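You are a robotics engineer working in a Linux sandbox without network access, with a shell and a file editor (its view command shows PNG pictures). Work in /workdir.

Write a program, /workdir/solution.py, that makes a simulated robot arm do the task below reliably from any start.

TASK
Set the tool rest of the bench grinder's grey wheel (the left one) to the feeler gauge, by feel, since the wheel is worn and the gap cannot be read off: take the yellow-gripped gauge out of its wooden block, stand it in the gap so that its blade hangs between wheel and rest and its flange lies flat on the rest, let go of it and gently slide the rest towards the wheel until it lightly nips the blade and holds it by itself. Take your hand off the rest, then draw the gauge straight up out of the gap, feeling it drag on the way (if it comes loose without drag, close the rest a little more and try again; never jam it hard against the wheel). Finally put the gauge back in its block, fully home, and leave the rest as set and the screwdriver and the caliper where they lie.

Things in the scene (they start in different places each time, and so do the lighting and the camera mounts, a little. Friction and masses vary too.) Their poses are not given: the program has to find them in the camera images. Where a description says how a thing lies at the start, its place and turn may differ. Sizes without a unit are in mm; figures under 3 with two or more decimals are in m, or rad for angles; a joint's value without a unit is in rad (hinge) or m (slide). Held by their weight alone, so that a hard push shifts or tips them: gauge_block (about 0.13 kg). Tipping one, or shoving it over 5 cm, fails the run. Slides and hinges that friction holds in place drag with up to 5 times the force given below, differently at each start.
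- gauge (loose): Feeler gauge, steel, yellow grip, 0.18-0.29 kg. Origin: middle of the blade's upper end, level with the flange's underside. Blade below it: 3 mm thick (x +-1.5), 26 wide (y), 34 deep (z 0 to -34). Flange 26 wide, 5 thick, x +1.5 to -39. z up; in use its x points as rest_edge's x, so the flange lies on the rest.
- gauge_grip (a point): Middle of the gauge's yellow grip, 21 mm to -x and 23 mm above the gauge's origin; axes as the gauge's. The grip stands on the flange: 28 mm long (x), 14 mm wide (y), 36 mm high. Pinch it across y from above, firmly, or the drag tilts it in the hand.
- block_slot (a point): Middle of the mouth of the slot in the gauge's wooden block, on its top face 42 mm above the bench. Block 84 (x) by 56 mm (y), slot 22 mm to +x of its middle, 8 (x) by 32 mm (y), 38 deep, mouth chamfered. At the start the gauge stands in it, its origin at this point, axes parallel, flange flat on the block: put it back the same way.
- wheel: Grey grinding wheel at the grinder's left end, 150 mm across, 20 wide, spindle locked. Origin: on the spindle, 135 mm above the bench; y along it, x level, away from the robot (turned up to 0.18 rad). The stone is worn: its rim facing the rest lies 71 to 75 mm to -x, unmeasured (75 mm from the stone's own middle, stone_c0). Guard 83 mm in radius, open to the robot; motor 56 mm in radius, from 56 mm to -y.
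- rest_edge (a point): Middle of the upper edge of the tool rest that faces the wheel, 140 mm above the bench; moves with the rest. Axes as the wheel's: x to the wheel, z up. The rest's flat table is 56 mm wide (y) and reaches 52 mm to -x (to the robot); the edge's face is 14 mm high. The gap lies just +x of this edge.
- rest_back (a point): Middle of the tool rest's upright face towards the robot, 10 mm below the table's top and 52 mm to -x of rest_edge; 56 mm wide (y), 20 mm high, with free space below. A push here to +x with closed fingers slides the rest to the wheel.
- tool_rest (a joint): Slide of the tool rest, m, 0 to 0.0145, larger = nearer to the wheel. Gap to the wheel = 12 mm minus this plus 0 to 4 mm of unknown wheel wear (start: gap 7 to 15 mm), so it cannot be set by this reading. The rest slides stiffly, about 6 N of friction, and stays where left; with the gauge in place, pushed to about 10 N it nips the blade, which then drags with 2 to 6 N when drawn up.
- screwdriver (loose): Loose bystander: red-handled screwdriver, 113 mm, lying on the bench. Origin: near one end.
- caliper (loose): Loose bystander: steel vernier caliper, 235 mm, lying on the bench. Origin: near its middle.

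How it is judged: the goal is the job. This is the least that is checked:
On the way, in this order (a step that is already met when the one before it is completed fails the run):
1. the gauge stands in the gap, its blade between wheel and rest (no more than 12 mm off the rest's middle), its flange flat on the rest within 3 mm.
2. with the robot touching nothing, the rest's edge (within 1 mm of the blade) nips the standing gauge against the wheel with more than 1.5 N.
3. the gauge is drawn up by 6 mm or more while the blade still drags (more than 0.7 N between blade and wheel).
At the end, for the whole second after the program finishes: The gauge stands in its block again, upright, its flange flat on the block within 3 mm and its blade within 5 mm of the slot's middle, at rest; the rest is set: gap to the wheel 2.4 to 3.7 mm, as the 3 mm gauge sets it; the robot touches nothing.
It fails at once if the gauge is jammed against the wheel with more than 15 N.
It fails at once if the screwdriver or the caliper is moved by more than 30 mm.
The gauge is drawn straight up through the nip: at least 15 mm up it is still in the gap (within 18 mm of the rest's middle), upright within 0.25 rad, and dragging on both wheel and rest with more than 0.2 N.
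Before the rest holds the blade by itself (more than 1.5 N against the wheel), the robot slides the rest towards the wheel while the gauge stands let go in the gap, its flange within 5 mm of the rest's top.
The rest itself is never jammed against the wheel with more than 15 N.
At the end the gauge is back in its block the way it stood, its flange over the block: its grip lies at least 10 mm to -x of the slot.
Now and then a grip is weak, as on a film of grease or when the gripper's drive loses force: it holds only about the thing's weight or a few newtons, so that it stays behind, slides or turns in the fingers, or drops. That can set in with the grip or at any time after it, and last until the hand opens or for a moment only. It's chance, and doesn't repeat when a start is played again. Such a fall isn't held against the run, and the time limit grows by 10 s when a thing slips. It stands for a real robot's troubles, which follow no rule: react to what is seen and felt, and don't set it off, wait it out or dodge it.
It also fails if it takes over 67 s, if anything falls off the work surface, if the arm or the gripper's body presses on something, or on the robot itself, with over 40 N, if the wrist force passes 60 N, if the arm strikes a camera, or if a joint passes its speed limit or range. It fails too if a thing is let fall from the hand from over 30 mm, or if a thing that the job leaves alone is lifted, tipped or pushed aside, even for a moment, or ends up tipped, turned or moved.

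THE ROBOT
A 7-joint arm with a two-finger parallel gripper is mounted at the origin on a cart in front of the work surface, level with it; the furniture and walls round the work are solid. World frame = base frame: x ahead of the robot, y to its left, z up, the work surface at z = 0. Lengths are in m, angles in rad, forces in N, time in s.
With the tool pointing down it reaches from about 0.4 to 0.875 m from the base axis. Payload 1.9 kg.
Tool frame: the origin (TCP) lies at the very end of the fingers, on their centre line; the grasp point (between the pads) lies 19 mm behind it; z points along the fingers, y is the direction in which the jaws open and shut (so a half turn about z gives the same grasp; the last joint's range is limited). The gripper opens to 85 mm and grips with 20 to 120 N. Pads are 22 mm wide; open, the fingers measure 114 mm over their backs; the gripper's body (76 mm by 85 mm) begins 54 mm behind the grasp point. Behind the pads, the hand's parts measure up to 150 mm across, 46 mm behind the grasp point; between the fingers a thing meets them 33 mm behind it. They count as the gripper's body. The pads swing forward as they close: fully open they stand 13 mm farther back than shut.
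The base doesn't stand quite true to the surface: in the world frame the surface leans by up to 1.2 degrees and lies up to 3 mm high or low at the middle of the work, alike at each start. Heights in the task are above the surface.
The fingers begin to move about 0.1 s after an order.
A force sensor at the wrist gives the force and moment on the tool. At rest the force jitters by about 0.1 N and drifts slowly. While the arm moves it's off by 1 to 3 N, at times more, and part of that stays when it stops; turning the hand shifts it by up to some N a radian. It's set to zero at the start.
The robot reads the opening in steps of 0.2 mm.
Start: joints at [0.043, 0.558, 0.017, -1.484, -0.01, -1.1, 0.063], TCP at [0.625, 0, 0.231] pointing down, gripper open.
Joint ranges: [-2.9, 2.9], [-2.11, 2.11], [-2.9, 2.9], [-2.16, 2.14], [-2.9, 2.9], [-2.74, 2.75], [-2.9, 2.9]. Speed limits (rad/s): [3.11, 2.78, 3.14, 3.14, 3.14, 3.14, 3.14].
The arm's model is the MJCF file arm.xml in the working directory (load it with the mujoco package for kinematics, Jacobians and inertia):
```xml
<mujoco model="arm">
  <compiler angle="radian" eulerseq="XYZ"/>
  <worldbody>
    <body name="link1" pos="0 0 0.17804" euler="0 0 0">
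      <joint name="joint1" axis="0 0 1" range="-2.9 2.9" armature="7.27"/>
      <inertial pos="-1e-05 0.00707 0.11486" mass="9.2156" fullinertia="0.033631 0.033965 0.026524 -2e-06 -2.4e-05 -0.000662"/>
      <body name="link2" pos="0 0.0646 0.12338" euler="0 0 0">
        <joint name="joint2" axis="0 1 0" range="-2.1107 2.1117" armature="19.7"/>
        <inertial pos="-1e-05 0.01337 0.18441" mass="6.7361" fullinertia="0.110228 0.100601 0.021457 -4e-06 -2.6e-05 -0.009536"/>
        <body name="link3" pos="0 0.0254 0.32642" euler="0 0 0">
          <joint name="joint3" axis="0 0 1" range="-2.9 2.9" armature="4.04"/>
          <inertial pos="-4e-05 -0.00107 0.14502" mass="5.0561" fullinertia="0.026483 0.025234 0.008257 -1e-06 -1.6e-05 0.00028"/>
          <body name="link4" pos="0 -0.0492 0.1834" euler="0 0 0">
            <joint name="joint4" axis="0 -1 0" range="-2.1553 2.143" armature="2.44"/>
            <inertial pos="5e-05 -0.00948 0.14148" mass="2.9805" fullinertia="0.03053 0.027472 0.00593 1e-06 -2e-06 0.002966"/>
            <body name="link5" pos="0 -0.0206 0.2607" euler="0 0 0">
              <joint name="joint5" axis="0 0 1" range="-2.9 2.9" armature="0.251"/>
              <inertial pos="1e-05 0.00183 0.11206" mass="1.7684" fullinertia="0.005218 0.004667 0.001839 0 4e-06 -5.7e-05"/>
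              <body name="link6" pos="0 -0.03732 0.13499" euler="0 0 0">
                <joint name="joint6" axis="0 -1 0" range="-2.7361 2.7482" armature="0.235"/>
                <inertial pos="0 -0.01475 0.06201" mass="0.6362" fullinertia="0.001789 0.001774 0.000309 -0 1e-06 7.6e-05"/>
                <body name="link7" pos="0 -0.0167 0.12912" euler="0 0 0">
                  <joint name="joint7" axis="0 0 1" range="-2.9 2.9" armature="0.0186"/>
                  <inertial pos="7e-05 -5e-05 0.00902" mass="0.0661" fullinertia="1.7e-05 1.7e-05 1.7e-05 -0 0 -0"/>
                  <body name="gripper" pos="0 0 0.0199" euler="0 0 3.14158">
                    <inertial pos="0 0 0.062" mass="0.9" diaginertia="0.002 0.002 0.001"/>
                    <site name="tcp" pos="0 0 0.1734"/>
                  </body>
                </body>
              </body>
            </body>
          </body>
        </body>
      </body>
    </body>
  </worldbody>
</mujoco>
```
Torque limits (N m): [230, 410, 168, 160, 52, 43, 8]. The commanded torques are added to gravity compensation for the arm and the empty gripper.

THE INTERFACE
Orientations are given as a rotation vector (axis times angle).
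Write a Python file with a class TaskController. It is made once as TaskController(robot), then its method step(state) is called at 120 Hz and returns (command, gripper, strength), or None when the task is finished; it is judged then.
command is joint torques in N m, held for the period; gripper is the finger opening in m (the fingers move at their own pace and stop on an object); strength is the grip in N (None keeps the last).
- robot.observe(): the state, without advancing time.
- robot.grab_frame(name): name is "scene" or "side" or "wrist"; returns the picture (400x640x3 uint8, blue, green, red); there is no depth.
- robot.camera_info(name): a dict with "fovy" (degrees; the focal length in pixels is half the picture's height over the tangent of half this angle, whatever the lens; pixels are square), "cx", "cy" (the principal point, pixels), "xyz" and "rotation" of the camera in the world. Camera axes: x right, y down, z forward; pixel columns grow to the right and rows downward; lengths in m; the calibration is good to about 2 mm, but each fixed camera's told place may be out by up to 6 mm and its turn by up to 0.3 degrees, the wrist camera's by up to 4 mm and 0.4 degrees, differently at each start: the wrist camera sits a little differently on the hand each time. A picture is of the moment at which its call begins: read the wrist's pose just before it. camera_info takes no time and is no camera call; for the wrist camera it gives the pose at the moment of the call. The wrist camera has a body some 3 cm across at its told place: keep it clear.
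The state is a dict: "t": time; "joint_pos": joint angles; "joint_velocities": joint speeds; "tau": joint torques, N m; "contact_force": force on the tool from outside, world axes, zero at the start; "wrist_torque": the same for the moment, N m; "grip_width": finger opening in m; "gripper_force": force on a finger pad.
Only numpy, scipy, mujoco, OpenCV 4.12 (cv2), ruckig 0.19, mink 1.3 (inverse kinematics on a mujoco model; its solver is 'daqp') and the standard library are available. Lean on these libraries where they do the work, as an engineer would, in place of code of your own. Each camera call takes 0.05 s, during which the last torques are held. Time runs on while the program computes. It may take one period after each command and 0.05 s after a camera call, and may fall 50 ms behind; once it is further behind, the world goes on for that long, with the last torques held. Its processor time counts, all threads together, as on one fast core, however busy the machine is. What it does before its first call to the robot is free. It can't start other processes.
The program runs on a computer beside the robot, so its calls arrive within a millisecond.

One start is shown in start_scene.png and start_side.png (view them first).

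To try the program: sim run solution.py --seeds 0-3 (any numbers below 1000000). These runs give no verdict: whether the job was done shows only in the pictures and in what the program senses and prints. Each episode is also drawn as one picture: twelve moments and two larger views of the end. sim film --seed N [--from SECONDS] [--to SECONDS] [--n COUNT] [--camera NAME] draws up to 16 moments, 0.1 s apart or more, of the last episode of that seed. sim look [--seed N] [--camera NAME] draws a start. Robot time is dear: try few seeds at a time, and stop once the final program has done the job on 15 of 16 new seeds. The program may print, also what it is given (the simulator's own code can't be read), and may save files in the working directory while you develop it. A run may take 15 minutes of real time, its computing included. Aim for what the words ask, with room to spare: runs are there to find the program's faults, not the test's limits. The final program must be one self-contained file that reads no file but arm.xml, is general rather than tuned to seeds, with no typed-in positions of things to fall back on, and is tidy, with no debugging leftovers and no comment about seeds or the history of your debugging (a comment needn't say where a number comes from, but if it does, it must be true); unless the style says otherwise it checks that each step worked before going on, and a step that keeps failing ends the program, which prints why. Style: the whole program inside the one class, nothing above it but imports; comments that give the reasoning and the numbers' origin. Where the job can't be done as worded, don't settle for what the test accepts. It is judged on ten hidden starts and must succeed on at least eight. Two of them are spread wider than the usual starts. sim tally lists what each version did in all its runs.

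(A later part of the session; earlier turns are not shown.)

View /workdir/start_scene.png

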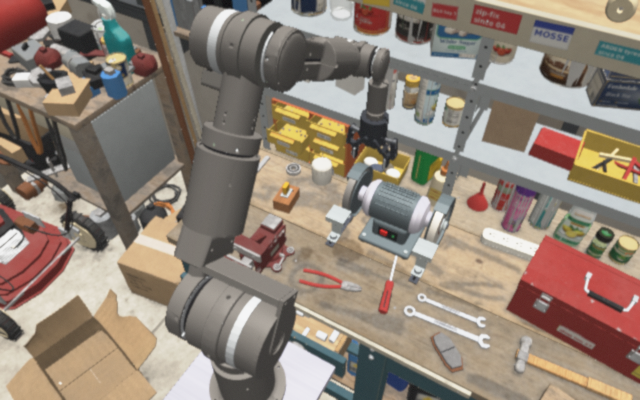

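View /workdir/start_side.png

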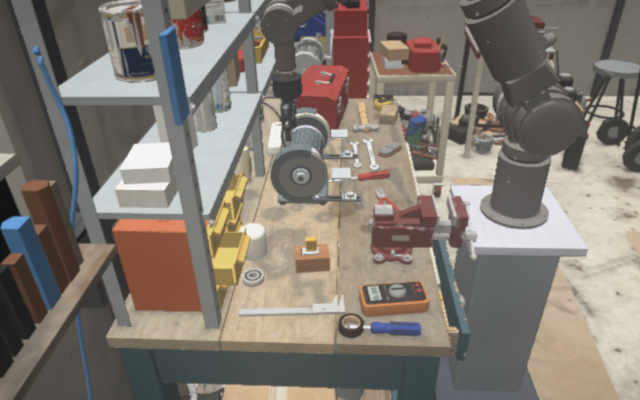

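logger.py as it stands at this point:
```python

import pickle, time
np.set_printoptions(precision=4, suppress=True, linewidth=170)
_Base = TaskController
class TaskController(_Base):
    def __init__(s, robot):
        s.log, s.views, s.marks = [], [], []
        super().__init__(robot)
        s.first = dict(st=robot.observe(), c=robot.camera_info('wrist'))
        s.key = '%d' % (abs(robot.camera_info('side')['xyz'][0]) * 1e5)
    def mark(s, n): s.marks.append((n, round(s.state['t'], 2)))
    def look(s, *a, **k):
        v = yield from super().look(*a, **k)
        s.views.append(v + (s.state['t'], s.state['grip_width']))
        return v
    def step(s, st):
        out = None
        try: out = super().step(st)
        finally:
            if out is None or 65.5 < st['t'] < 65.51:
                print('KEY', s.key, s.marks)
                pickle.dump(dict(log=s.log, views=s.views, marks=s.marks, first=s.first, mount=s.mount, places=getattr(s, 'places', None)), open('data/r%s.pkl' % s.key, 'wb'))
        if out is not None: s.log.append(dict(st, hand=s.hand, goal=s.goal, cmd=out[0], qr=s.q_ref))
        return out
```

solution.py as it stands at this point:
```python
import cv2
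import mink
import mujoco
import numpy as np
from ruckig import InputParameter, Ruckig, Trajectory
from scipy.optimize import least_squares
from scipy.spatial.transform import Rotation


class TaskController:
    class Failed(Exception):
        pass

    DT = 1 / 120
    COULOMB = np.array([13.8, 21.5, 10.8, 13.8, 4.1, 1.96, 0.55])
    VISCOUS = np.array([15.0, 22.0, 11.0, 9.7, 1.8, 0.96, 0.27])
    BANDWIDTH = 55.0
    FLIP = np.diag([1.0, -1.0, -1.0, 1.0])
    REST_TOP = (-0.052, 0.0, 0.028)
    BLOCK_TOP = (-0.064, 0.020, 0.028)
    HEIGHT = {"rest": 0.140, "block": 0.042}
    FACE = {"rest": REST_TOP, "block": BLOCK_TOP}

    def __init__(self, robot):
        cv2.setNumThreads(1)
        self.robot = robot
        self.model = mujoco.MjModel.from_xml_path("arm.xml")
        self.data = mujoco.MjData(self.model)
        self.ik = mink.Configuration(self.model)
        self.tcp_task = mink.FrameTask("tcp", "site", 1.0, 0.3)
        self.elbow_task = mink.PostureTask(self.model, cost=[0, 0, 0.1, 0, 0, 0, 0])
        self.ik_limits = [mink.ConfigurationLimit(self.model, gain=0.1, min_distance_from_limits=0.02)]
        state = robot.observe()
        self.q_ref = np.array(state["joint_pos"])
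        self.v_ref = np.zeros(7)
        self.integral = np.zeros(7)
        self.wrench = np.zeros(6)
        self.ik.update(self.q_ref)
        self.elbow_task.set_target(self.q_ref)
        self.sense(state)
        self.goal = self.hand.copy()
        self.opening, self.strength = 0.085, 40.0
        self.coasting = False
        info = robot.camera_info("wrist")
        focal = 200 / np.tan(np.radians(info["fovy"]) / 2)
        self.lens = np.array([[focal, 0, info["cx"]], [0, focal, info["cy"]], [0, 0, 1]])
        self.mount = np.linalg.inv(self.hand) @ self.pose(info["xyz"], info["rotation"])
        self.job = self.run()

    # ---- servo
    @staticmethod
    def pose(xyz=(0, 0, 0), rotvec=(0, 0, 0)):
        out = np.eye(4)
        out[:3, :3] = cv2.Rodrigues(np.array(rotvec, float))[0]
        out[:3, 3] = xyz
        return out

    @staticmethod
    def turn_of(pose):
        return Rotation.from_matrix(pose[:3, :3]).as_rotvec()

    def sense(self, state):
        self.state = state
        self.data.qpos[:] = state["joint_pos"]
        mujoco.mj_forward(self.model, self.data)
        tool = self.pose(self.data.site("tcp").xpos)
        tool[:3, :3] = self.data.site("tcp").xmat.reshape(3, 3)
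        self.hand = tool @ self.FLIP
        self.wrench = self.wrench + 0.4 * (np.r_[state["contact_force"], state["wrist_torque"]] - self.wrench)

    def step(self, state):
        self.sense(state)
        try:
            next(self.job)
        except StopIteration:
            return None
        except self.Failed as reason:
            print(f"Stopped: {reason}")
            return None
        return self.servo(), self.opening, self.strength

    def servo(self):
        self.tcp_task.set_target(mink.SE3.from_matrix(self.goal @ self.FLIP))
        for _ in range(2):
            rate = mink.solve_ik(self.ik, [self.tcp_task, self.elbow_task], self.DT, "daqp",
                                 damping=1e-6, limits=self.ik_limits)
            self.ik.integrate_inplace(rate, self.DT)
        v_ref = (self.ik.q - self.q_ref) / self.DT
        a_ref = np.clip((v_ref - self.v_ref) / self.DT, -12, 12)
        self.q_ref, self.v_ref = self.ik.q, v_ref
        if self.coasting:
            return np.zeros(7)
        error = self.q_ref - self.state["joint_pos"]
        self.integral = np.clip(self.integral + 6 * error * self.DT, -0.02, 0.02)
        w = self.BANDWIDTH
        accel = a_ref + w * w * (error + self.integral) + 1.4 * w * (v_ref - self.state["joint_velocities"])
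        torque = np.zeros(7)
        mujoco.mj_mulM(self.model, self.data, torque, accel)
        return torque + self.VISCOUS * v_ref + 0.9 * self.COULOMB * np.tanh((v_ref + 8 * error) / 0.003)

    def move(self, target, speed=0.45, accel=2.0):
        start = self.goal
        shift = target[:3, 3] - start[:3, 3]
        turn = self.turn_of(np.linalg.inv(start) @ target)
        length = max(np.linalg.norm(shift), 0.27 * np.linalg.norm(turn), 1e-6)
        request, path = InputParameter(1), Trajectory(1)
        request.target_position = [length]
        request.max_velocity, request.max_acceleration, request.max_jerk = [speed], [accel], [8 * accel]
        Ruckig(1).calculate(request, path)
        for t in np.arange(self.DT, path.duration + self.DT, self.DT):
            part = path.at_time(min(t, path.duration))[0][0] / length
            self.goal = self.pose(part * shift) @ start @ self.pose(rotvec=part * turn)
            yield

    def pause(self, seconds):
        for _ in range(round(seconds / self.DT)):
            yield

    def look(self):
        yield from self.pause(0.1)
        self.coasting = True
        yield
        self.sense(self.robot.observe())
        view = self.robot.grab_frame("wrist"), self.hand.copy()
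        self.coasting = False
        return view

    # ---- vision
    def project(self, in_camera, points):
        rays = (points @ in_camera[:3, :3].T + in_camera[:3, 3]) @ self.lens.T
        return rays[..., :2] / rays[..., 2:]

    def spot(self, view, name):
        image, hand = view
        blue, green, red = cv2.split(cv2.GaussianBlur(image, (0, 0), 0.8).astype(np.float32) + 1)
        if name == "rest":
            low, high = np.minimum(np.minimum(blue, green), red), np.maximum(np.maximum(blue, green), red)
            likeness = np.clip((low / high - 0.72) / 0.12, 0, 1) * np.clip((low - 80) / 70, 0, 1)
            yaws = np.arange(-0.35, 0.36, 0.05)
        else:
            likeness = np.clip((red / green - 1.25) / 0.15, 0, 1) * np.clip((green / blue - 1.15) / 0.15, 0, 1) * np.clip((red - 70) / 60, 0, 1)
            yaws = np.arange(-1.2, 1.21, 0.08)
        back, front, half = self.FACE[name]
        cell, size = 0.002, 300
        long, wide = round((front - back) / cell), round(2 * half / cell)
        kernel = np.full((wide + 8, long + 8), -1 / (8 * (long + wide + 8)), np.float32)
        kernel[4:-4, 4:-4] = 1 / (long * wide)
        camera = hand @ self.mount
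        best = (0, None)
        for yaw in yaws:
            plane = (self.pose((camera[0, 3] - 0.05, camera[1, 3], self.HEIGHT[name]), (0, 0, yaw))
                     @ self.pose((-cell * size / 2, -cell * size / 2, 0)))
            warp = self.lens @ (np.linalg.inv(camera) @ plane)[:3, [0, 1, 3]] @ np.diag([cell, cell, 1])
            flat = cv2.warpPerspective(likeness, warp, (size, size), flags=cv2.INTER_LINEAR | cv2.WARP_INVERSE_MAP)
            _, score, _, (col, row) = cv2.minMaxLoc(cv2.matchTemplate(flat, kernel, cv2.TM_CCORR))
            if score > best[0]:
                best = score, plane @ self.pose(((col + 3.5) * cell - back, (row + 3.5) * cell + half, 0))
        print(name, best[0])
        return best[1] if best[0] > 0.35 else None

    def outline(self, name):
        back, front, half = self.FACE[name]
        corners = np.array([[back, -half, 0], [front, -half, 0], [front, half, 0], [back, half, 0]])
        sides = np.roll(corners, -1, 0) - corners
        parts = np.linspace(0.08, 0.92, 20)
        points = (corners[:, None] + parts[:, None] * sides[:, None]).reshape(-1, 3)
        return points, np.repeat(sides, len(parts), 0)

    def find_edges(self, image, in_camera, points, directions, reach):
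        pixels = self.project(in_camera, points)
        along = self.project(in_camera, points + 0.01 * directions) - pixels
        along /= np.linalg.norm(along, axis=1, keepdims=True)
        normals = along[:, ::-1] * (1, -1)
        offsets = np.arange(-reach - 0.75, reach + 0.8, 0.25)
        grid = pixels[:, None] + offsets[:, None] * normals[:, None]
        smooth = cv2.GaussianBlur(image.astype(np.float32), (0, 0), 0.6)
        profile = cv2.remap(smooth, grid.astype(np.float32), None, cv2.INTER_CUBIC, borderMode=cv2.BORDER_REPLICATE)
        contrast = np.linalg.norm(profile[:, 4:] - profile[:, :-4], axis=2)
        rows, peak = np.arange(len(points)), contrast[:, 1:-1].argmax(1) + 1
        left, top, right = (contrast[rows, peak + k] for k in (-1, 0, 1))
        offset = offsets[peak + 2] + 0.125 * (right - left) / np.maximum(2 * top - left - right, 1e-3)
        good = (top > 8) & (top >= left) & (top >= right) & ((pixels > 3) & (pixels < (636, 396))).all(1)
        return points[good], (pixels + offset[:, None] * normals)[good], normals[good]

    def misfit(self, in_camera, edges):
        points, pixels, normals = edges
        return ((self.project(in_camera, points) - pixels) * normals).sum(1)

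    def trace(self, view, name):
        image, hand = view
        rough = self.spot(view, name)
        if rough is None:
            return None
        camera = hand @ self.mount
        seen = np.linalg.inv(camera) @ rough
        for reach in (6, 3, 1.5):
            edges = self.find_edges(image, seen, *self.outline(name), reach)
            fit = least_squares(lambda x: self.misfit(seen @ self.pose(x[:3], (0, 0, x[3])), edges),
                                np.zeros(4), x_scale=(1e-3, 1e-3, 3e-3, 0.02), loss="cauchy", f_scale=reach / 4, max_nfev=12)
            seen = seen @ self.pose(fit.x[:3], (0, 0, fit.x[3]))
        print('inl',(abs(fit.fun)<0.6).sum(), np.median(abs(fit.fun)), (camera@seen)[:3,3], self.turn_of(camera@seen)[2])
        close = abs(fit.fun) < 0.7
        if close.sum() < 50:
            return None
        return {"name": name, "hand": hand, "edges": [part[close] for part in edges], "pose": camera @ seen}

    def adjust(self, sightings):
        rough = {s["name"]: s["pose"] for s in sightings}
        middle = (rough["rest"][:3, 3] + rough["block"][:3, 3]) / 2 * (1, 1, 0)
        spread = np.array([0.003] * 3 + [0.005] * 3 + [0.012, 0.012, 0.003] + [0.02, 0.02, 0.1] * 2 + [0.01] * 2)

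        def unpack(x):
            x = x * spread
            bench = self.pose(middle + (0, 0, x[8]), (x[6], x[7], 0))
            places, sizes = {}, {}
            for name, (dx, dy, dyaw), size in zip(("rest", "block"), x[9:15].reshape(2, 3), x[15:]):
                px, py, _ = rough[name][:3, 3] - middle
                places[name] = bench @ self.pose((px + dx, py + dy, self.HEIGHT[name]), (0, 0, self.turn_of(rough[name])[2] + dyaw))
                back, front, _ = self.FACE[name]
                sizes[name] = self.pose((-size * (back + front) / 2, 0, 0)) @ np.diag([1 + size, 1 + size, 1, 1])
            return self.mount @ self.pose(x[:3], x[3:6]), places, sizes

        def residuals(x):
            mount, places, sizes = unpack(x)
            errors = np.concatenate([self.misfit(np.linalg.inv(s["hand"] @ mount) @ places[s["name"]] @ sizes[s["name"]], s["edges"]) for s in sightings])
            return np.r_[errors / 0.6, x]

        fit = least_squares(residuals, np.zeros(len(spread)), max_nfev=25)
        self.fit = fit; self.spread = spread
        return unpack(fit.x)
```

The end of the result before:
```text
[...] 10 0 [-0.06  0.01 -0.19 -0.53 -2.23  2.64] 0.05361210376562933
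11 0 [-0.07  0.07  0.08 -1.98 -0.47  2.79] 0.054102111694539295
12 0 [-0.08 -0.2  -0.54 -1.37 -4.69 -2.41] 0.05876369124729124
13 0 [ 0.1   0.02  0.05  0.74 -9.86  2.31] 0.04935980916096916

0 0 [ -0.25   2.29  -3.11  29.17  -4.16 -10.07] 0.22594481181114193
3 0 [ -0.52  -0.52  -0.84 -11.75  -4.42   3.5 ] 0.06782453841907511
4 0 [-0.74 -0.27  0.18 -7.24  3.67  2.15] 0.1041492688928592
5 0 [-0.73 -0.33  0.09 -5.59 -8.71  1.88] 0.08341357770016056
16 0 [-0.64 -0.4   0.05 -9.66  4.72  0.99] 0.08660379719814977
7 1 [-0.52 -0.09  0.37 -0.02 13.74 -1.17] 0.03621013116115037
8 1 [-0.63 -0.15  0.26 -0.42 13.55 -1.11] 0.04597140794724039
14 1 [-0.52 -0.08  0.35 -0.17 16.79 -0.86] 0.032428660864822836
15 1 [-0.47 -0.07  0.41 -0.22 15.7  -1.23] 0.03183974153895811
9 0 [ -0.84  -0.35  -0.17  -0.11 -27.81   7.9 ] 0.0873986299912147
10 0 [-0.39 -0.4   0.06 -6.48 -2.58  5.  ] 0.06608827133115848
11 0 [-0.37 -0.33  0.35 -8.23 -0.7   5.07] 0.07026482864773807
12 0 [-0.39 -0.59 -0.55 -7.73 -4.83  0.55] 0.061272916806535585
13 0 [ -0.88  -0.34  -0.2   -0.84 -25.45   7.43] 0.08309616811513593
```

```bash
cd /workdir; cat > solution.py <<'E'
import itertools

import cv2
import mink
import mujoco
import numpy as np
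from ruckig import InputParameter, Ruckig, Trajectory
from scipy.optimize import least_squares
from scipy.spatial.transform import Rotation


class TaskController:
    """Sets the grinder's left tool rest to the feeler gauge, by feel.

    The job is a generator, run(), that yields once per control period and moves
    self.goal, the pose the servo tracks. Poses are 4x4 matrices. The "hand" frame
    is the tool frame turned over, z up and x towards the camera, so that it is
    parallel to the gauge, the block or the rest when working on them. A "seat" is
    the gauge's pose when it stands in the block or in the gap.
    """

    class Failed(Exception):
        """A step cannot be completed; the message says why."""

    DT = 1 / 120
    FLIP = np.diag([1.0, -1.0, -1.0, 1.0])
    TRIES = 4

    # Joint friction in N m and N m s/rad, fitted to logged free moves of this arm.
    COULOMB = np.array([13.8, 21.5, 10.8, 13.8, 4.1, 1.96, 0.55])
    VISCOUS = np.array([15.0, 22.0, 11.0, 9.7, 1.8, 0.96, 0.27])
    BANDWIDTH = 55.0  # rad/s: stiff against that friction, yet well damped at 120 Hz

    # From the task: the top faces (back x, front x, half width) about rest_edge and
    # block_slot, their heights above the bench, and the gauge's blade and grip.
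    FACE = {"rest": (-0.052, 0.0, 0.028), "block": (-0.064, 0.020, 0.028)}
    HEIGHT = {"rest": 0.140, "block": 0.042}
    BLADE = 0.034
    GRIP_MIDDLE = np.array([-0.021, 0.0, 0.023])
    # The grip as the camera sees it is the hull of eight balls, fitted to pictures.
    GRIP_RADIUS = 0.003
    GRIP_BALLS = np.array(list(itertools.product((-0.0318, -0.0102), (-0.0037, 0.0037), (0.0097, 0.0391))))

    # TCP on the gauge: in line with its centre of volume, so that its weight hardly
    # turns it in the pads, and with the finger tips 5 mm clear of the flange.
    PINCH = np.array([-0.0185, 0.0, 0.010])
    OPEN = 0.040  # 13 mm to spare on each side of the grip
    FIRM = 70.0  # N
    HOVER = 0.044  # gauge above a seat, with the blade's tip 10 mm clear
    NIP = 4.0  # N above the slide's friction: the task's 10 N push less its 6 N friction
    MIN_DRAG = 1.5  # N: under the task's 2 N, over the sensor's error in a slow move

    def __init__(self, robot):
        cv2.setNumThreads(1)
        self.robot = robot
        self.model = mujoco.MjModel.from_xml_path("arm.xml")
        self.data = mujoco.MjData(self.model)
        self.ik = mink.Configuration(self.model)
        self.tcp_task = mink.FrameTask("tcp", "site", 1.0, 0.3)
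        # The spare freedom is used up by keeping joint 3, hence the elbow, where it starts.
        self.elbow_task = mink.PostureTask(self.model, cost=[0, 0, 0.1, 0, 0, 0, 0])
        self.ik_limits = [mink.ConfigurationLimit(self.model, gain=0.1, min_distance_from_limits=0.02)]

        state = robot.observe()
        self.q_ref, self.v_ref = np.array(state["joint_pos"]), np.zeros(7)
        self.integral, self.force = np.zeros(7), np.zeros(3)
        self.ik.update(self.q_ref)
        self.elbow_task.set_target(self.q_ref)
        self.sense(state)
        self.goal = self.hand.copy()
        self.opening, self.strength = 0.085, 40.0
        self.coasting = False

        info = robot.camera_info("wrist")
        focal = 200 / np.tan(np.radians(info["fovy"]) / 2)
        self.lens = np.array([[focal, 0, info["cx"]], [0, focal, info["cy"]], [0, 0, 1]])
        self.mount = self.seen_from(self.hand, self.pose(info["xyz"], info["rotation"]))

        self.places = {}  # poses of rest_edge and block_slot
        self.gauge = None  # the gauge in the world, as last seen
        self.hold = None  # the gauge in the hand, while it is held
        self.weight = None  # N, of the gauge
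        self.friction = None  # N, of the rest's slide
        self.job = self.run()

    def step(self, state):
        self.sense(state)
        try:
            next(self.job)
        except StopIteration:
            return None
        except self.Failed as reason:
            print(f"Stopped: {reason}")
            return None
        return self.servo(), self.opening, self.strength

    # ------------------------------------------------------------------ the job

    def run(self):
        yield from self.survey()
        yield from self.bring_gauge("rest")
        yield from self.set_rest()
        yield from self.bring_gauge("block")
        print("Done: the rest is set and the gauge is home.")

    def survey(self):
        """Find the rest and the block, and calibrate the wrist camera on them."""
        # Overviews from left of the start, where the wheel's guard hides neither.
        found = {}
        for camera in ((0.62, 0.15, 0.49), (0.69, 0.22, 0.52), (0.56, 0.08, 0.52)):
            yield from self.move(self.aim(camera))
            view = yield from self.look()
            for name in self.FACE:
                found[name] = found.get(name) or self.trace(view, name, (camera[0] - 0.05, camera[1]), 0.28)
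            if all(found.values()):
                break
        else:
            raise self.Failed("cannot see the " + " or the ".join(n for n in found if not found[n]))

        # Turning and rolling the hand between close views exposes the mount's error.
        self.places = {name: sighting["pose"] for name, sighting in found.items()}
        sightings = list(found.values())
        above = (self.places["rest"] @ self.pose((-0.026, 0, 0.23)))[:3, 3]
        self.opening = self.OPEN
        for name, go, hand in (("rest", self.move, self.aim(above, -0.8, 0.2)),
                               ("rest", self.move, self.aim(above, 0.7, -0.2)),
                               ("block", self.travel, self.places["block"] @ self.pose((-0.06, 0, 0.10)))):
            yield from go(hand)
            for _ in range(self.TRIES):
                sighting = self.trace((yield from self.look()), name, self.places[name][:2, 3], 0.10)
                if sighting:
                    break
                yield from self.move(self.pose((0.005, 0.01, 0.02)) @ self.goal)
            else:
                raise self.Failed(f"cannot make out the {name}'s edges from close by")
            sightings.append(sighting)
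        self.mount, self.places = self.adjust(sightings)
        self.gauge = self.places["block"]

    def seat(self, name):
        # 3.3 mm past the edge leaves the blade about 2 mm each way in the narrowest gap.
        return self.places[name] @ self.pose((0.0033 if name == "rest" else 0, 0, 0))

    def stands_in(self, name):
        """Whether the gauge, as last seen, is upright and down on that seat."""
        off = self.seen_from(self.seat(name), self.gauge)
        room = (0.010, 0.010, 0.003) if name == "rest" else (0.004, 0.0045, 0.003)
        return (abs(off[:3, 3]) < room).all() and np.linalg.norm(self.turn_of(off)) < 0.15

    def bring_gauge(self, name):
        """Stand the gauge in a seat and let go of it, from wherever it is."""
        for _ in range(self.TRIES + 1):
            if self.hold is None and not (yield from self.pick_up()):
                continue
            yield from self.stand_gauge(name)
            if self.hold is None and self.stands_in(name):
                return
        raise self.Failed(f"could not stand the gauge on the {name}")

    def pick_up(self):
        """Lift the gauge clear, weigh it and check that it came along squarely."""
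        start = self.gauge
        empty = yield from self.pinch()
        if self.hold is not None:
            yield from self.move(self.goal @ self.pose((0, 0, self.HOVER)), 0.1, 0.6)
            slipped = yield from self.check_hold()
            if not slipped:
                self.weight = (empty - (yield from self.mean_force()))[2]
                return True
            if self.hold is not None:
                yield from self.insert(start)
        yield from self.let_go()
        return False

    def stand_gauge(self, name):
        """One attempt to carry the held gauge to a seat and leave it there."""
        seat = self.seat(name)
        yield from self.travel(self.hand_for(seat, self.HOVER), 0.35, 0.9)
        yield from self.check_hold()
        if self.hold is not None:
            if name == "rest" and abs(self.turn_of(self.hold)[1]) > 0.25:
                # The hand cannot lean so far by the guard: grip afresh in the block.
                yield from self.stand_gauge("block")
                return
            if not (yield from self.insert(seat, against_edge=name == "rest")):
                yield from self.check_hold()
                if self.hold is not None and not self.stands_in(name):
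                    print(f"The blade caught on its way into the {name}.")
                    yield from self.move(self.hand_for(seat, self.HOVER), 0.05, 0.6)
                    yield from self.refind(name)
                    return
        yield from self.let_go()

    def refind(self, name):
        """Look at the block or the rest again, in case it has been shifted."""
        yield from self.move(self.pose((0, 0, 0.03)) @ self.goal, accel=0.9)
        yield from self.move(self.places[name] @ self.pose((-0.085, 0, 0.13)), accel=0.9)
        sighting = self.trace((yield from self.look()), name, self.places[name][:2, 3], 0.12)
        if sighting:
            shift = self.seen_from(self.places[name], sighting["pose"])
            self.places[name] = self.places[name] @ self.pose((*shift[:2, 3], 0), (0, 0, self.turn_of(shift)[2]))

    def set_rest(self):
        """Nip the standing gauge and draw it out, until it comes with drag."""
        nip, outcome = self.NIP, "loose"
        for _ in range(self.TRIES):
            if outcome == "loose":
                yield from self.close_rest(nip)
                nip += 1.5  # even the last try stays far below the 15 N that jams it
            outcome = yield from self.draw()
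            if outcome == "dragged":
                return
            print(f"The draw ended with the gauge {outcome}.")
            if self.hold is not None:
                # Pushing it back down takes the drag, so the flange is felt at a higher force.
                yield from self.lower(self.places["rest"], 12.0, 0.02)
            yield from self.let_go()
            if np.linalg.norm(self.seen_from(self.seat("rest"), self.gauge)[:3, 3]) > 0.025:
                raise self.Failed("the gauge left the gap before its drag was felt")
        raise self.Failed("the gauge never came out of the gap with drag")

    # ------------------------------------------------------------ work by feel

    def pinch(self):
        """Grip the standing gauge; returns the force reading of the empty hand."""
        target = self.gauge @ self.pose(self.PINCH)
        height = self.seen_from(target, self.goal)[2, 3]
        yield from self.move(target, 0.15, via=(target @ self.pose((0, 0, height)))[:3, 3])
        empty = yield from self.mean_force()
        # The pads swing forward as they squeeze. Building the grip up gradually, with
        # the hand creeping upwards, keeps them from pressing the gauge into its seat.
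        self.opening, self.strength = 0.0, 20.0
        for _ in self.pause(0.8):
            if self.state["grip_width"] < 0.030:
                self.nudge(target, (0, 0, 0.0015))
            if self.state["grip_width"] < 0.016:
                self.strength = min(self.FIRM, self.strength + 150 * self.DT)
            yield
        self.strength = self.FIRM
        self.hold = self.pose(-self.PINCH) if 0.009 < self.state["grip_width"] < 0.018 else None
        return empty

    def let_go(self):
        """Open, step back to where the fingers don't hide the gauge, and find it."""
        self.opening, self.hold = self.OPEN, None
        yield from self.pause(0.35)
        name = min(self.places, key=lambda n: np.linalg.norm((self.places[n] - self.hand)[:2, 3]))
        back = self.places[name] @ self.pose((-0.070, 0, 0.014) if name == "rest" else (-0.045, 0, 0.06))
        yield from self.move(back, 0.25)
        yield from self.find_gauge(name)

    def insert(self, seat, against_edge=False):
        """Lower the held gauge into a seat; True if the flange came down on it."""
        height = self.seen_from(seat, self.hand @ self.hold)[2, 3]
        yield from self.move(self.hand_for(seat, height), 0.05, 0.6)
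        height = yield from self.lower(seat, 2.5, 0.04, stop_at=0.003 if against_edge else -0.003)
        if against_edge and height < 0.005:
            # With the blade at the rest's edge the gauge rides along with the rest, and
            # the push shows just one plateau of friction before the nip.
            zero = yield from self.mean_force()
            for _ in self.pause(0.8):
                if seat[:3, 0] @ (self.force - zero) > 1.2:
                    break
                self.nudge(seat, (-0.004, 0, 0))
                yield
            height = yield from self.lower(seat, 2.5, 0.04, zero=zero)
        return abs(height) < 0.0025

    def lower(self, seat, limit, top_speed, stop_at=-0.003, zero=None):
        """Descend, yielding sideways, until resisted by limit N; returns the gauge's height."""
        if zero is None:
            zero = yield from self.mean_force()
        speed = 0.0
        while True:
            height = self.seen_from(seat, self.goal @ self.hold)[2, 3]
            force = (self.force - zero) @ seat[:3, :3]
            if force[2] > limit or np.hypot(*force[:2]) > 6 or height < stop_at:
                return height
            # Slow where steel may be met: as the tip passes the mouth and as the flange lands.
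            allowed = min(0.014 + 8 * max(0, abs(height - self.BLADE) - 0.002),
                          0.006 + 8 * max(0, height - max(stop_at, 0.001)), top_speed)
            speed = min(speed + 0.4 * self.DT, allowed)
            self.nudge(seat, (*self.give_way(force[:2]), -speed))
            yield

    @staticmethod
    def give_way(force):
        """Speed that relieves a side force in about 0.1 s on the nip's roughly 20 N/mm."""
        return np.clip(0.0006 * (force - np.clip(force, -0.3, 0.3)), -0.004, 0.004)

    def close_rest(self, nip):
        """Push the rest with shut fingers until the force is nip N above its friction."""
        rest = self.places["rest"]
        touching = self.FACE["rest"][0] - 0.011  # the TCP is half a pad behind the rest's back
        self.opening, self.strength = 0.0, 40.0
        yield from self.pause(0.15)
        yield from self.move(rest @ self.pose((touching - 0.0035, 0, -0.013)), 0.1,
                             via=(rest @ self.pose((touching - 0.007, 0, -0.013)))[:3, 3])
        zero = yield from self.mean_force(0.25)

        places, pushes = [], []
        for _ in self.pause(9.0):
            place, push = self.seen_from(rest, self.hand)[0, 3], rest[:3, 0] @ (zero - self.force)
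            speed = 0.004
            if places or push > 2.5:
                places.append(place)
                pushes.append(push)
                # The friction, 6 to 30 N, is read off the plateau: 1.3 mm after the touch
                # the fingers have taken up the load, and the rest has at least 4 mm to go.
                sliding = [f for x, f in zip(places, pushes) if places[0] + 0.0013 < x < place - 0.0004]
                if len(sliding) > 20:
                    self.friction = np.median(sliding)
                excess = np.mean(pushes[-4:]) - (self.friction or np.inf)
                if excess > nip:
                    break
                if excess > nip / 2:
                    speed = 0.002
            if push > 39 or place > touching + 0.018:
                raise self.Failed("the rest does not slide up to the blade as it should")
            self.nudge(rest, (speed, 0, 0))
            yield
        else:
            raise self.Failed("the rest never nipped the blade")
        print(f"Rest pushed {1000 * (place - places[0]):.1f} mm: friction {self.friction:.1f} N, nip {excess:.1f} N.")

        self.places["rest"] = rest = rest @ self.pose((max(0, place - places[0] - 0.0005), 0, 0))
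        yield from self.move(self.goal @ self.pose((-0.006, 0, 0)), 0.05)
        self.opening = self.OPEN
        yield from self.move(rest @ self.pose((-0.070, 0, 0.014)), 0.1)
        yield from self.find_gauge("rest")
        if not self.stands_in("rest"):
            raise self.Failed("the gauge did not stay in the gap while the rest was closed")

    def draw(self):
        """Draw the gauge straight up; returns "dragged", "loose" or "slipping"."""
        seat = self.gauge
        empty = yield from self.pinch()
        if self.hold is None:
            return "slipping"
        # Judge it 18 mm up, while the blade is still in the nip and can be put back.
        drag = yield from self.pull(seat, empty, 0.018)
        if (yield from self.check_hold()):
            return "slipping"
        print(f"Drag {drag:.1f} N.")
        if drag < self.MIN_DRAG:
            return "loose"
        for _ in range(self.TRIES):
            yield from self.pull(seat, empty, self.HOVER)
            slipped = yield from self.check_hold()
            if self.hold is None:
                return "slipping"
            if not slipped:
                break
        return "dragged"

    def pull(self, seat, empty, height):
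        """Rise to a height, leaning on neither wheel nor rest; returns the drag near the end."""
        speed, drags = 0.0, [0.0]
        while (left := height - self.seen_from(seat, self.goal @ self.hold)[2, 3]) > 0:
            force = (self.force - empty) @ seat[:3, :3]
            drags.append(-force[2] - self.weight)
            speed = min(speed + 0.06 * self.DT, 0.02, 0.003 + 12 * left)
            self.nudge(seat, (*self.give_way(force[:2]), speed))
            yield
        return np.median(drags[-50:])

    def check_hold(self):
        """Look at the gauge in the fingers and update self.hold; True if it has slipped."""
        view = yield from self.look()
        seen = None
        if self.state["grip_width"] > 0.006:
            # Between flat pads it can only slide along them and turn about their normal.
            seen = self.fit_grip([view], self.hand @ self.hold, (0.01, 0.0003, 0.01, 0.005, 0.3, 0.005), held=True)
        if seen is None:
            print("The gauge has slipped out of the fingers.")
            self.hold = None
            return True
        moved = self.seen_from(self.hand @ self.hold, seen)
        slipped = np.linalg.norm(moved[:3, 3]) > 0.0018 or abs(self.turn_of(moved)[1]) > 0.05
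        if slipped:
            print(f"The gauge has moved {1000 * np.linalg.norm(moved[:3, 3]):.1f} mm "
                  f"and {self.turn_of(moved)[1]:.2f} rad in the fingers.")
            self.hold = self.seen_from(self.hand, seen)
        self.gauge = self.hand @ self.hold
        return slipped

    def find_gauge(self, name):
        """Update self.gauge from a picture of the gauge let go at a seat."""
        view = yield from self.look()
        seat = self.seat(name)
        self.gauge = self.fit_grip([view], seat, (0.01, 0.01, 0.01, 0.1, 0.2, 0.2))
        if self.gauge is None:
            raise self.Failed("the gauge is lost")
        if self.stands_in(name):
            # Standing flat it has the seat's height and lean, which sharpens the rest of the fit.
            flat = self.fit_grip([view], seat, (0.01, 0.01, 0.0003, 0.001, 0.001, 0.001 if name == "rest" else 0.1))
            self.gauge = self.gauge if flat is None else flat

    # ------------------------------------------------------------------- motion

    @staticmethod
    def pose(xyz=(0, 0, 0), rotvec=(0, 0, 0)):
        out = np.eye(4)
        out[:3, :3] = cv2.Rodrigues(np.array(rotvec, float))[0]
        out[:3, 3] = xyz
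        return out

    @staticmethod
    def turn_of(pose):
        return Rotation.from_matrix(pose[:3, :3]).as_rotvec()

    @staticmethod
    def seen_from(frame, pose):
        return np.linalg.solve(frame, pose)

    def aim(self, camera_xyz, yaw=0.0, roll=0.0):
        """The hand pose that puts the wrist camera at a point."""
        hand = self.pose(rotvec=(0, 0, yaw)) @ self.pose(rotvec=(roll, 0, 0))
        hand[:3, 3] = camera_xyz - hand[:3, :3] @ self.mount[:3, 3]
        return hand

    def hand_for(self, seat, height):
        """The hand pose that puts the held gauge upright at a height over a seat."""
        return seat @ self.pose((0, 0, height)) @ np.linalg.inv(self.hold)

    def travel(self, target, speed=0.45, accel=2.0):
        """Move between block and rest on an arc that passes in front of the wheel."""
        rest = self.places["rest"]
        ends = [self.seen_from(rest, end)[1, 3] for end in (self.goal, target)]
        corner = None
        if abs(ends[0] - ends[1]) > 0.05:
            corner = (rest @ self.pose((-0.05, max(ends), 0.085)))[:3, 3]
        yield from self.move(target, speed, accel, corner)

    def move(self, target, speed=0.45, accel=2.0, via=None):
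        """Jerk-limited move through free space: straight, or bent towards the point via."""
        start, before = self.goal, self.force
        first, last = start[:3, 3], target[:3, 3]
        via = (first + last) / 2 if via is None else via
        turn = self.turn_of(self.seen_from(start, target))
        # A radian counts as 0.27 m, which holds the wrist to about half its speed limit.
        length = max(np.linalg.norm(via - first) + np.linalg.norm(last - via), 0.27 * np.linalg.norm(turn), 1e-6)
        request, path = InputParameter(1), Trajectory(1)
        request.target_position = [length]
        request.max_velocity, request.max_acceleration, request.max_jerk = [speed], [accel], [8 * accel]
        Ruckig(1).calculate(request, path)
        for t in np.arange(self.DT, path.duration + self.DT, self.DT):
            part = path.at_time(min(t, path.duration))[0][0] / length
            self.goal = start @ self.pose(rotvec=part * turn)
            self.goal[:3, 3] = (1 - part) ** 2 * first + 2 * part * (1 - part) * via + part ** 2 * last
            if np.linalg.norm(self.force) > np.linalg.norm(before) + 25:
                raise self.Failed("the hand ran into something")
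            yield

    def nudge(self, frame, velocity):
        """Advance the goal for one period at a velocity given in a frame's axes."""
        self.goal = self.pose(frame[:3, :3] @ velocity * self.DT) @ self.goal

    def pause(self, seconds):
        for _ in range(round(seconds / self.DT)):
            yield

    def mean_force(self, seconds=0.15):
        """The force at a standstill; the first third of the time is left for settling."""
        samples = []
        for _ in self.pause(seconds):
            yield
            samples.append(self.force)
        return np.mean(samples[len(samples) // 3:], axis=0)

    def sense(self, state):
        self.state = state
        self.data.qpos[:] = state["joint_pos"]
        mujoco.mj_forward(self.model, self.data)
        tool = self.pose(self.data.site("tcp").xpos)
        tool[:3, :3] = self.data.site("tcp").xmat.reshape(3, 3)
        self.hand = tool @ self.FLIP
        self.force = self.force + 0.4 * (state["contact_force"] - self.force)

    def servo(self):
        """Torques that track self.goal: computed-torque PID plus friction feed-forward."""
        self.tcp_task.set_target(mink.SE3.from_matrix(self.goal @ self.FLIP))
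        for _ in range(2):
            rate = mink.solve_ik(self.ik, [self.tcp_task, self.elbow_task], self.DT, "daqp",
                                 damping=1e-6, limits=self.ik_limits)
            self.ik.integrate_inplace(rate, self.DT)
        v_ref = (self.ik.q - self.q_ref) / self.DT
        a_ref = np.clip((v_ref - self.v_ref) / self.DT, -12, 12)
        self.q_ref, self.v_ref = self.ik.q, v_ref
        torque = np.zeros(7)
        if self.coasting:
            return torque
        error = self.q_ref - self.state["joint_pos"]
        self.integral = np.clip(self.integral + 6 * error * self.DT, -0.02, 0.02)
        accel = (a_ref + self.BANDWIDTH ** 2 * (error + self.integral)
                 + 1.4 * self.BANDWIDTH * (v_ref - self.state["joint_velocities"]))
        mujoco.mj_mulM(self.model, self.data, torque, accel)
        # The error enters the friction term so that a stuck joint is helped to break away.
        return torque + self.VISCOUS * v_ref + 0.9 * self.COULOMB * np.tanh((v_ref + 8 * error) / 0.003)

    # ------------------------------------------------------------------- vision

    def look(self):
        """A view: the wrist picture and the hand's pose.

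        The last torques are held while a picture is taken and worked on, so they are
        set to zero first: the joints' own friction then keeps the arm still.
        """
        yield from self.pause(0.1)
        self.coasting = True
        yield
        self.sense(self.robot.observe())
        view = self.robot.grab_frame("wrist"), self.hand
        self.coasting = False
        return view

    def project(self, in_camera, points):
        rays = (points @ in_camera[:3, :3].T + in_camera[:3, 3]) @ self.lens.T
        return rays[..., :2] / rays[..., 2:]

    def spot(self, view, name, centre, radius):
        """Rough pose of the rest or the block near a point, or None.

        The picture is mapped onto the level of the top face, where a rectangle of the
        right size and colour is sought, with a border of some other colour.
        """
        image, hand = view
        smooth = cv2.GaussianBlur(image, (0, 0), 0.8).astype(np.float32) + 1
        blue, green, red = cv2.split(smooth)
        if name == "rest":  # bright, colourless steel
            low, high = cv2.min(cv2.min(blue, green), red), cv2.max(cv2.max(blue, green), red)
            cues = (low / high - 0.72) / 0.12, (low - 80) / 70
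            yaws = np.arange(-0.4, 0.41, 0.05)
        else:  # wood that is redder than the bench
            cues = (red / green - 1.25) / 0.15, (green / blue - 1.15) / 0.15, (red - 70) / 60
            yaws = np.arange(-1.44, 1.45, 0.08)
        likeness = np.clip(cues, 0, 1).prod(axis=0)

        back, front, half = self.FACE[name]
        cell = 0.002
        size, long, wide = (round(extent / cell) for extent in (2 * radius, front - back, 2 * half))
        kernel = np.full((wide + 8, long + 8), -1 / (8 * (long + wide + 8)), np.float32)
        kernel[4:-4, 4:-4] = 1 / (long * wide)
        best, place = 0.3, None
        for yaw in yaws:
            plane = self.pose((*centre, self.HEIGHT[name]), (0, 0, yaw)) @ self.pose((-radius, -radius, 0))
            warp = self.lens @ self.seen_from(hand @ self.mount, plane)[:3, [0, 1, 3]] @ np.diag([cell, cell, 1])
            flat = cv2.warpPerspective(likeness, warp, (size, size), flags=cv2.INTER_LINEAR | cv2.WARP_INVERSE_MAP)
            scores = cv2.matchTemplate(flat, kernel, cv2.TM_CCORR)
            if name == "rest":  # of the grinder's two rests, the left one wins
                scores = scores + (scores > 0.65) * cell * np.arange(len(scores))[:, None]
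            _, score, _, (col, row) = cv2.minMaxLoc(scores)
            if score > best:
                best, place = score, plane @ self.pose(((col + 3.5) * cell - back, (row + 3.5) * cell + half, 0))
        return place

    def trace(self, view, name, centre, radius):
        """Fit the outline of a top face to the picture's edges; None if it doesn't fit."""
        image, hand = view
        rough = self.spot(view, name, centre, radius)
        if rough is None:
            return None
        back, front, half = self.FACE[name]
        corners = np.array([[back, -half, 0], [front, -half, 0], [front, half, 0], [back, half, 0]])
        sides = np.roll(corners, -1, axis=0) - corners
        parts = np.linspace(0.08, 0.92, 20)
        points = (corners[:, None] + parts[:, None] * sides[:, None]).reshape(-1, 3)
        directions = np.repeat(sides, len(parts), axis=0)

        smooth = cv2.GaussianBlur(image.astype(np.float32), (0, 0), 0.6)
        seen = self.seen_from(hand @ self.mount, rough)
        for reach in (6, 3, 1.5):
            edges = self.find_edges(smooth, seen, points, directions, reach)
            if len(edges[0]) < 50:
                return None
            fit = least_squares(lambda x: self.misfit(seen @ self.pose(x[:3], (0, 0, x[3])), edges), np.zeros(4),
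                                x_scale=(0.001, 0.001, 0.003, 0.02), loss="cauchy", f_scale=reach / 4, max_nfev=12)
            seen = seen @ self.pose(fit.x[:3], (0, 0, fit.x[3]))
        close = abs(fit.fun) < 0.7
        if close.sum() < 50:  # of 80 points, so at least three sides agree
            return None
        return {"name": name, "hand": hand, "edges": [part[close] for part in edges], "pose": hand @ self.mount @ seen}

    def find_edges(self, image, in_camera, points, directions, reach):
        """The sharpest change of colour within reach pixels across each outline point."""
        pixels = self.project(in_camera, points)
        along = self.project(in_camera, points + 0.01 * directions) - pixels
        normals = along[:, ::-1] * (1, -1) / np.linalg.norm(along, axis=1, keepdims=True)
        offsets = np.arange(-reach - 0.75, reach + 0.8, 0.25)
        grid = pixels[:, None] + offsets[:, None] * normals[:, None]
        profile = cv2.remap(image, grid.astype(np.float32), None, cv2.INTER_CUBIC, borderMode=cv2.BORDER_REPLICATE)
        contrast = np.linalg.norm(profile[:, 4:] - profile[:, :-4], axis=2)
        rows, peak = np.arange(len(points)), contrast[:, 1:-1].argmax(axis=1) + 1
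        left, top, right = (contrast[rows, peak + k] for k in (-1, 0, 1))
        offset = offsets[peak + 2] + 0.125 * (right - left) / np.maximum(2 * top - left - right, 0.001)
        good = (top > 8) & (top >= left) & (top >= right) & ((pixels > 3) & (pixels < (636, 396))).all(axis=1)
        return points[good], (pixels + offset[:, None] * normals)[good], normals[good]

    def misfit(self, in_camera, edges):
        points, pixels, normals = edges
        return ((self.project(in_camera, points) - pixels) * normals).sum(axis=1)

    def adjust(self, sightings):
        """Fit the camera's mount, the bench's lean and both places to all sightings at once."""
        middle = (self.places["rest"][:3, 3] + self.places["block"][:3, 3]) * (0.5, 0.5, 0)
        # Expected spreads. Mount (6) and bench (lean, lean, height) follow the task's
        # tolerances; each place has x, y, yaw and a scale, as bevels shrink a face a little.
        spread = np.array([0.003] * 3 + [0.005] * 3 + [0.012, 0.012, 0.003] + [0.02, 0.02, 0.1, 0.01] * 2)
        yaws = {name: self.turn_of(place)[2] for name, place in self.places.items()}

        def unpack(x):
            x = x * spread
            bench = self.pose(middle + (0, 0, x[8]), (x[6], x[7], 0))
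            places, faces = {}, {}
            for name, (dx, dy, turn, grow) in zip(self.FACE, x[9:].reshape(2, 4)):
                px, py, _ = self.places[name][:3, 3] - middle
                places[name] = bench @ self.pose((px + dx, py + dy, self.HEIGHT[name]), (0, 0, yaws[name] + turn))
                recentre = self.pose((-grow * sum(self.FACE[name][:2]) / 2, 0, 0))
                faces[name] = places[name] @ recentre @ np.diag([1 + grow, 1 + grow, 1, 1])
            return self.mount @ self.pose(x[:3], x[3:6]), places, faces

        def residuals(x):
            mount, _, faces = unpack(x)
            errors = [self.misfit(self.seen_from(s["hand"] @ mount, faces[s["name"]]), s["edges"]) for s in sightings]
            return np.r_[np.concatenate(errors) / 0.5, x]

        return unpack(least_squares(residuals, np.zeros(len(spread)), max_nfev=25).x)[:2]

    @staticmethod
    def yellow_hulls(image):
        """Convex outlines of the picture's yellow patches, to half a pixel."""
        blue, green, red = cv2.split(cv2.resize(image, None, fx=2, fy=2).astype(np.float32))
        mask = (blue < 0.5 * green) & (green > 0.68 * red) & (green < 1.05 * red) & (green - blue > 28)
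        mask = cv2.morphologyEx(mask.astype(np.uint8), cv2.MORPH_OPEN, np.ones((3, 3)))
        contours, _ = cv2.findContours(mask, cv2.RETR_EXTERNAL, cv2.CHAIN_APPROX_SIMPLE)
        return [(cv2.convexHull(c)[:, 0] / 2 - 0.25).astype(np.float32) for c in contours if cv2.contourArea(c) > 500]

    def fit_grip(self, views, guess, spread, held=False):
        """The gauge's pose near a guess, from its grip's silhouette; None if none fits.

        Each tangent of the silhouette spans a plane through the camera, which the grip
        must just touch. A finger hides the left side of a held grip.
        """
        angles = np.radians(np.arange(-90, 91, 7.5) if held else np.arange(0, 360, 10))
        outward = np.c_[np.cos(angles), np.sin(angles)]
        planes = []
        for image, hand in views:
            camera = hand @ self.mount
            expected = tuple(self.project(self.seen_from(camera, guess), self.GRIP_MIDDLE))
            hull = max(self.yellow_hulls(image), key=lambda h: cv2.pointPolygonTest(h, expected, True), default=None)
            if hull is None:
                return None
            normals = np.c_[outward, -(hull @ outward.T).max(axis=0) - 0.25] @ self.lens @ camera[:3, :3].T
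            normals /= np.linalg.norm(normals, axis=1, keepdims=True)
            planes.append(np.c_[normals, -normals @ camera[:3, 3]])
        planes = np.vstack(planes)
        balls = np.c_[self.GRIP_BALLS, np.ones(8)].T

        def unpack(x):
            x = x * spread
            return guess @ self.pose(self.GRIP_MIDDLE + x[:3], x[3:]) @ self.pose(-self.GRIP_MIDDLE)

        def gaps(x):
            return (planes @ unpack(x) @ balls).max(axis=1) + self.GRIP_RADIUS

        fit = least_squares(lambda x: np.r_[gaps(x) / 0.0002, x], np.zeros(6), max_nfev=30)
        return unpack(fit.x) if np.sqrt(np.mean(gaps(fit.x) ** 2)) < 0.0006 and abs(fit.x).max() < 6 else None
E
cat > logger.py <<'E'

import pickle, time
np.set_printoptions(precision=2, suppress=True, linewidth=170)
_Base = TaskController
class TaskController(_Base):
    def __init__(s, robot):
        s.log, s.views, s.marks = [], [], []
        super().__init__(robot)
        s.first = dict(st=robot.observe(), c=robot.camera_info('wrist'))
        s.key = '%d' % (abs(robot.camera_info('side')['xyz'][0]) * 1e5)
        for n in ('pinch','insert','close_rest','pull','let_go','travel'):
            setattr(s, n, (lambda n, f: lambda *a, **k: (s.marks.append('%s %.1f' % (n, s.state['t'])), f(*a, **k))[1])(n, getattr(s, n)))
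    def look(s, *a, **k):
        v = yield from super().look(*a, **k)
        s.views.append(v + (s.state['t'], s.state['grip_width']))
        return v
    def adjust(s, S):
        m, p = super().adjust(S)
        d = s.seen_from(s.mount, m)
        print('mount', d[:3,3]*1e3, s.turn_of(d)*1e3, 'up', p['rest'][:2,2]*1e3, 'inl', [len(x['edges'][0]) for x in S])
        print('  '.join('%s %s %.2f' % (n, v[:3,3]*1e3, s.turn_of(v)[2]) for n, v in p.items()))
        return m, p
    def fit_grip(s, views, guess, spread, held=False, **k):
        r = super().fit_grip(views, guess, spread, held, **k)
        if len(views) == 1 and (held or spread[2] > 0.001):
            if r is None: print('   fit none')
            else:
                d = s.seen_from(guess, r); print('   fit %.1f' % s.state['t'], 'held' if held else 'free', d[:3,3]*1e3, (s.turn_of(d)*1e3).round())
        return r
    def step(s, st):
        out = None
        try: out = super().step(st)
        finally:
            if out is None or 65.5 < st['t'] < 65.51:
                print('KEY', s.key, 'w', s.weight, ', '.join(s.marks))
                pickle.dump(dict(log=s.log, views=s.views, marks=s.marks, first=s.first, mount=s.mount, places=s.places), open('data/r%s.pkl' % s.key, 'wb'))
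        if out is not None: s.log.append(dict(st, hand=s.hand, goal=s.goal, cmd=out[0], qr=s.q_ref))
        return out
E
cat solution.py logger.py > dev.py; sim run dev.py --seeds 0-3
```

```text
seed 0: ran (28.94 s, 0.23 s of it while the program computed)
  peaks (forces smoothed over 0.04 s; joint_speed as a share of its limit): {'wrist_N': 16.11, 'joint_speed': 0.46}
  printed:
    mount [-2.08 -3.21  2.26] [2.07 5.42 2.92] up [-8.43 -7.34] inl [80, 77, 77, 72, 79]
    rest [569.26 -13.7  137.72] -0.17  block [565.3  265.54  41.73] 0.35
       fit 7.9 held [ 0.1  -0.36 -0.12] [-2. 12. -3.]
       fit 9.8 held [ 0.29 -0.17  0.24] [-1. 17. -3.]
       fit 13.6 free [-1.92 -0.03 -0.43] [-1.  3.  1.]
    Rest pushed 8.6 mm: friction 12.0 N, nip 4.0 N.
       fit 18.3 free [-1.67 -0.07 -0.33] [-4.  9.  0.]
       fit 21.1 held [ 0.07 -0.25  0.03] [-2. 17. -2.]
    Drag 5.9 N.
       fit 22.8 held [ 0.1  -0.26  0.05] [-1. 14. -2.]
       fit 24.6 held [ 0.09 -0.27 -0.02] [-1. 14. -3.]
       fit 27.5 free [ 0.32 -0.06  1.99] [-5. 21. -2.]
    Done: the rest is set and the gauge is home.
    KEY 45154 w 2.6003206862111368 travel 3.4, pinch 4.9, travel 8.1, insert 9.8, let_go 12.7, close_rest 13.6, pinch 18.3, pull 19.9, pull 21.1, travel 22.8, insert 24.6, let_go 26.5
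seed 1: ran (7.31 s, 0.16 s of it while the program computed)
  peaks (forces smoothed over 0.04 s; joint_speed as a share of its limit): {'wrist_N': 60.93, 'joint_speed': 0.6}
  printed:
    mount [ 1.11 -0.95 -5.25] [-8.1   6.18  4.2 ] up [50.98 52.94] inl [80, 58, 74, 73, 60]
    rest [516.08  47.15 147.48] 0.16  block [606.91 325.83  29.78] -0.37
    Stopped: the hand ran into something
    KEY 46895 w None travel 4.3, pinch 6.0
seed 2: ran (28.57 s, 0.21 s of it while the program computed)
  peaks (forces smoothed over 0.04 s; joint_speed as a share of its limit): {'wrist_N': 16.76, 'joint_speed': 0.48}
  printed:
    mount [-0.78 -3.65  0.13] [ 0.06 -1.39 -3.21] up [-7.7  -7.04] inl [80, 76, 74, 73, 78]
    rest [519.4   52.87 138.46] 0.07  block [577.68 266.01  42.4 ] 0.28
       fit 7.8 held [ 0.1   0.03 -0.37] [-0. 12. -2.]
       fit 9.7 held [-0.05 -0.11 -0.56] [-1. 10. -3.]
       fit 13.4 free [-2.12  0.06 -0.91] [-2.  7.  0.]
    Rest pushed 8.1 mm: friction 12.2 N, nip 4.0 N.
       fit 18.0 free [-1.72 -0.01 -0.79] [-4.  7.  0.]
       fit 20.8 held [-0.06 -0.08 -0.17] [-2. 11. -2.]
    Drag 5.8 N.
       fit 22.5 held [ 0.01 -0.06 -0.07] [-2. 12. -3.]
       fit 24.2 held [ 0.03 -0.06 -0.08] [-2. 10. -3.]
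       fit 27.1 free [0.13 0.01 1.13] [-5. 19.  1.]
    Done: the rest is set and the gauge is home.
    KEY 47407 w 2.6884519629846144 travel 3.4, pinch 4.8, travel 8.0, insert 9.7, let_go 12.4, close_rest 13.4, pinch 18.0, pull 19.6, pull 20.8, travel 22.5, insert 24.2, let_go 26.2
seed 3: ran (7.31 s, 0.12 s of it while the program computed)
  peaks (forces smoothed over 0.04 s; joint_speed as a share of its limit): {'wrist_N': 40.43, 'joint_speed': 0.46}
  printed:
    mount [-2.14 -2.61  3.87] [-2.74  9.6   1.27] up [24.35 45.84] inl [80, 60, 73, 75, 67]
    rest [541.83   5.82 138.95] 0.10  block [518.66 208.9   32.06] 0.35
    Stopped: the hand ran into something
    KEY 45104 w None travel 3.5, pinch 4.7
seed 0 drawn, picture: /workdir/pics/film_8_0.png
seed 1 drawn, picture: /workdir/pics/film_8_1.png
seed 2 drawn, picture: /workdir/pics/film_8_2.png
seed 3 drawn, picture: /workdir/pics/film_8_3.png
4 run
```

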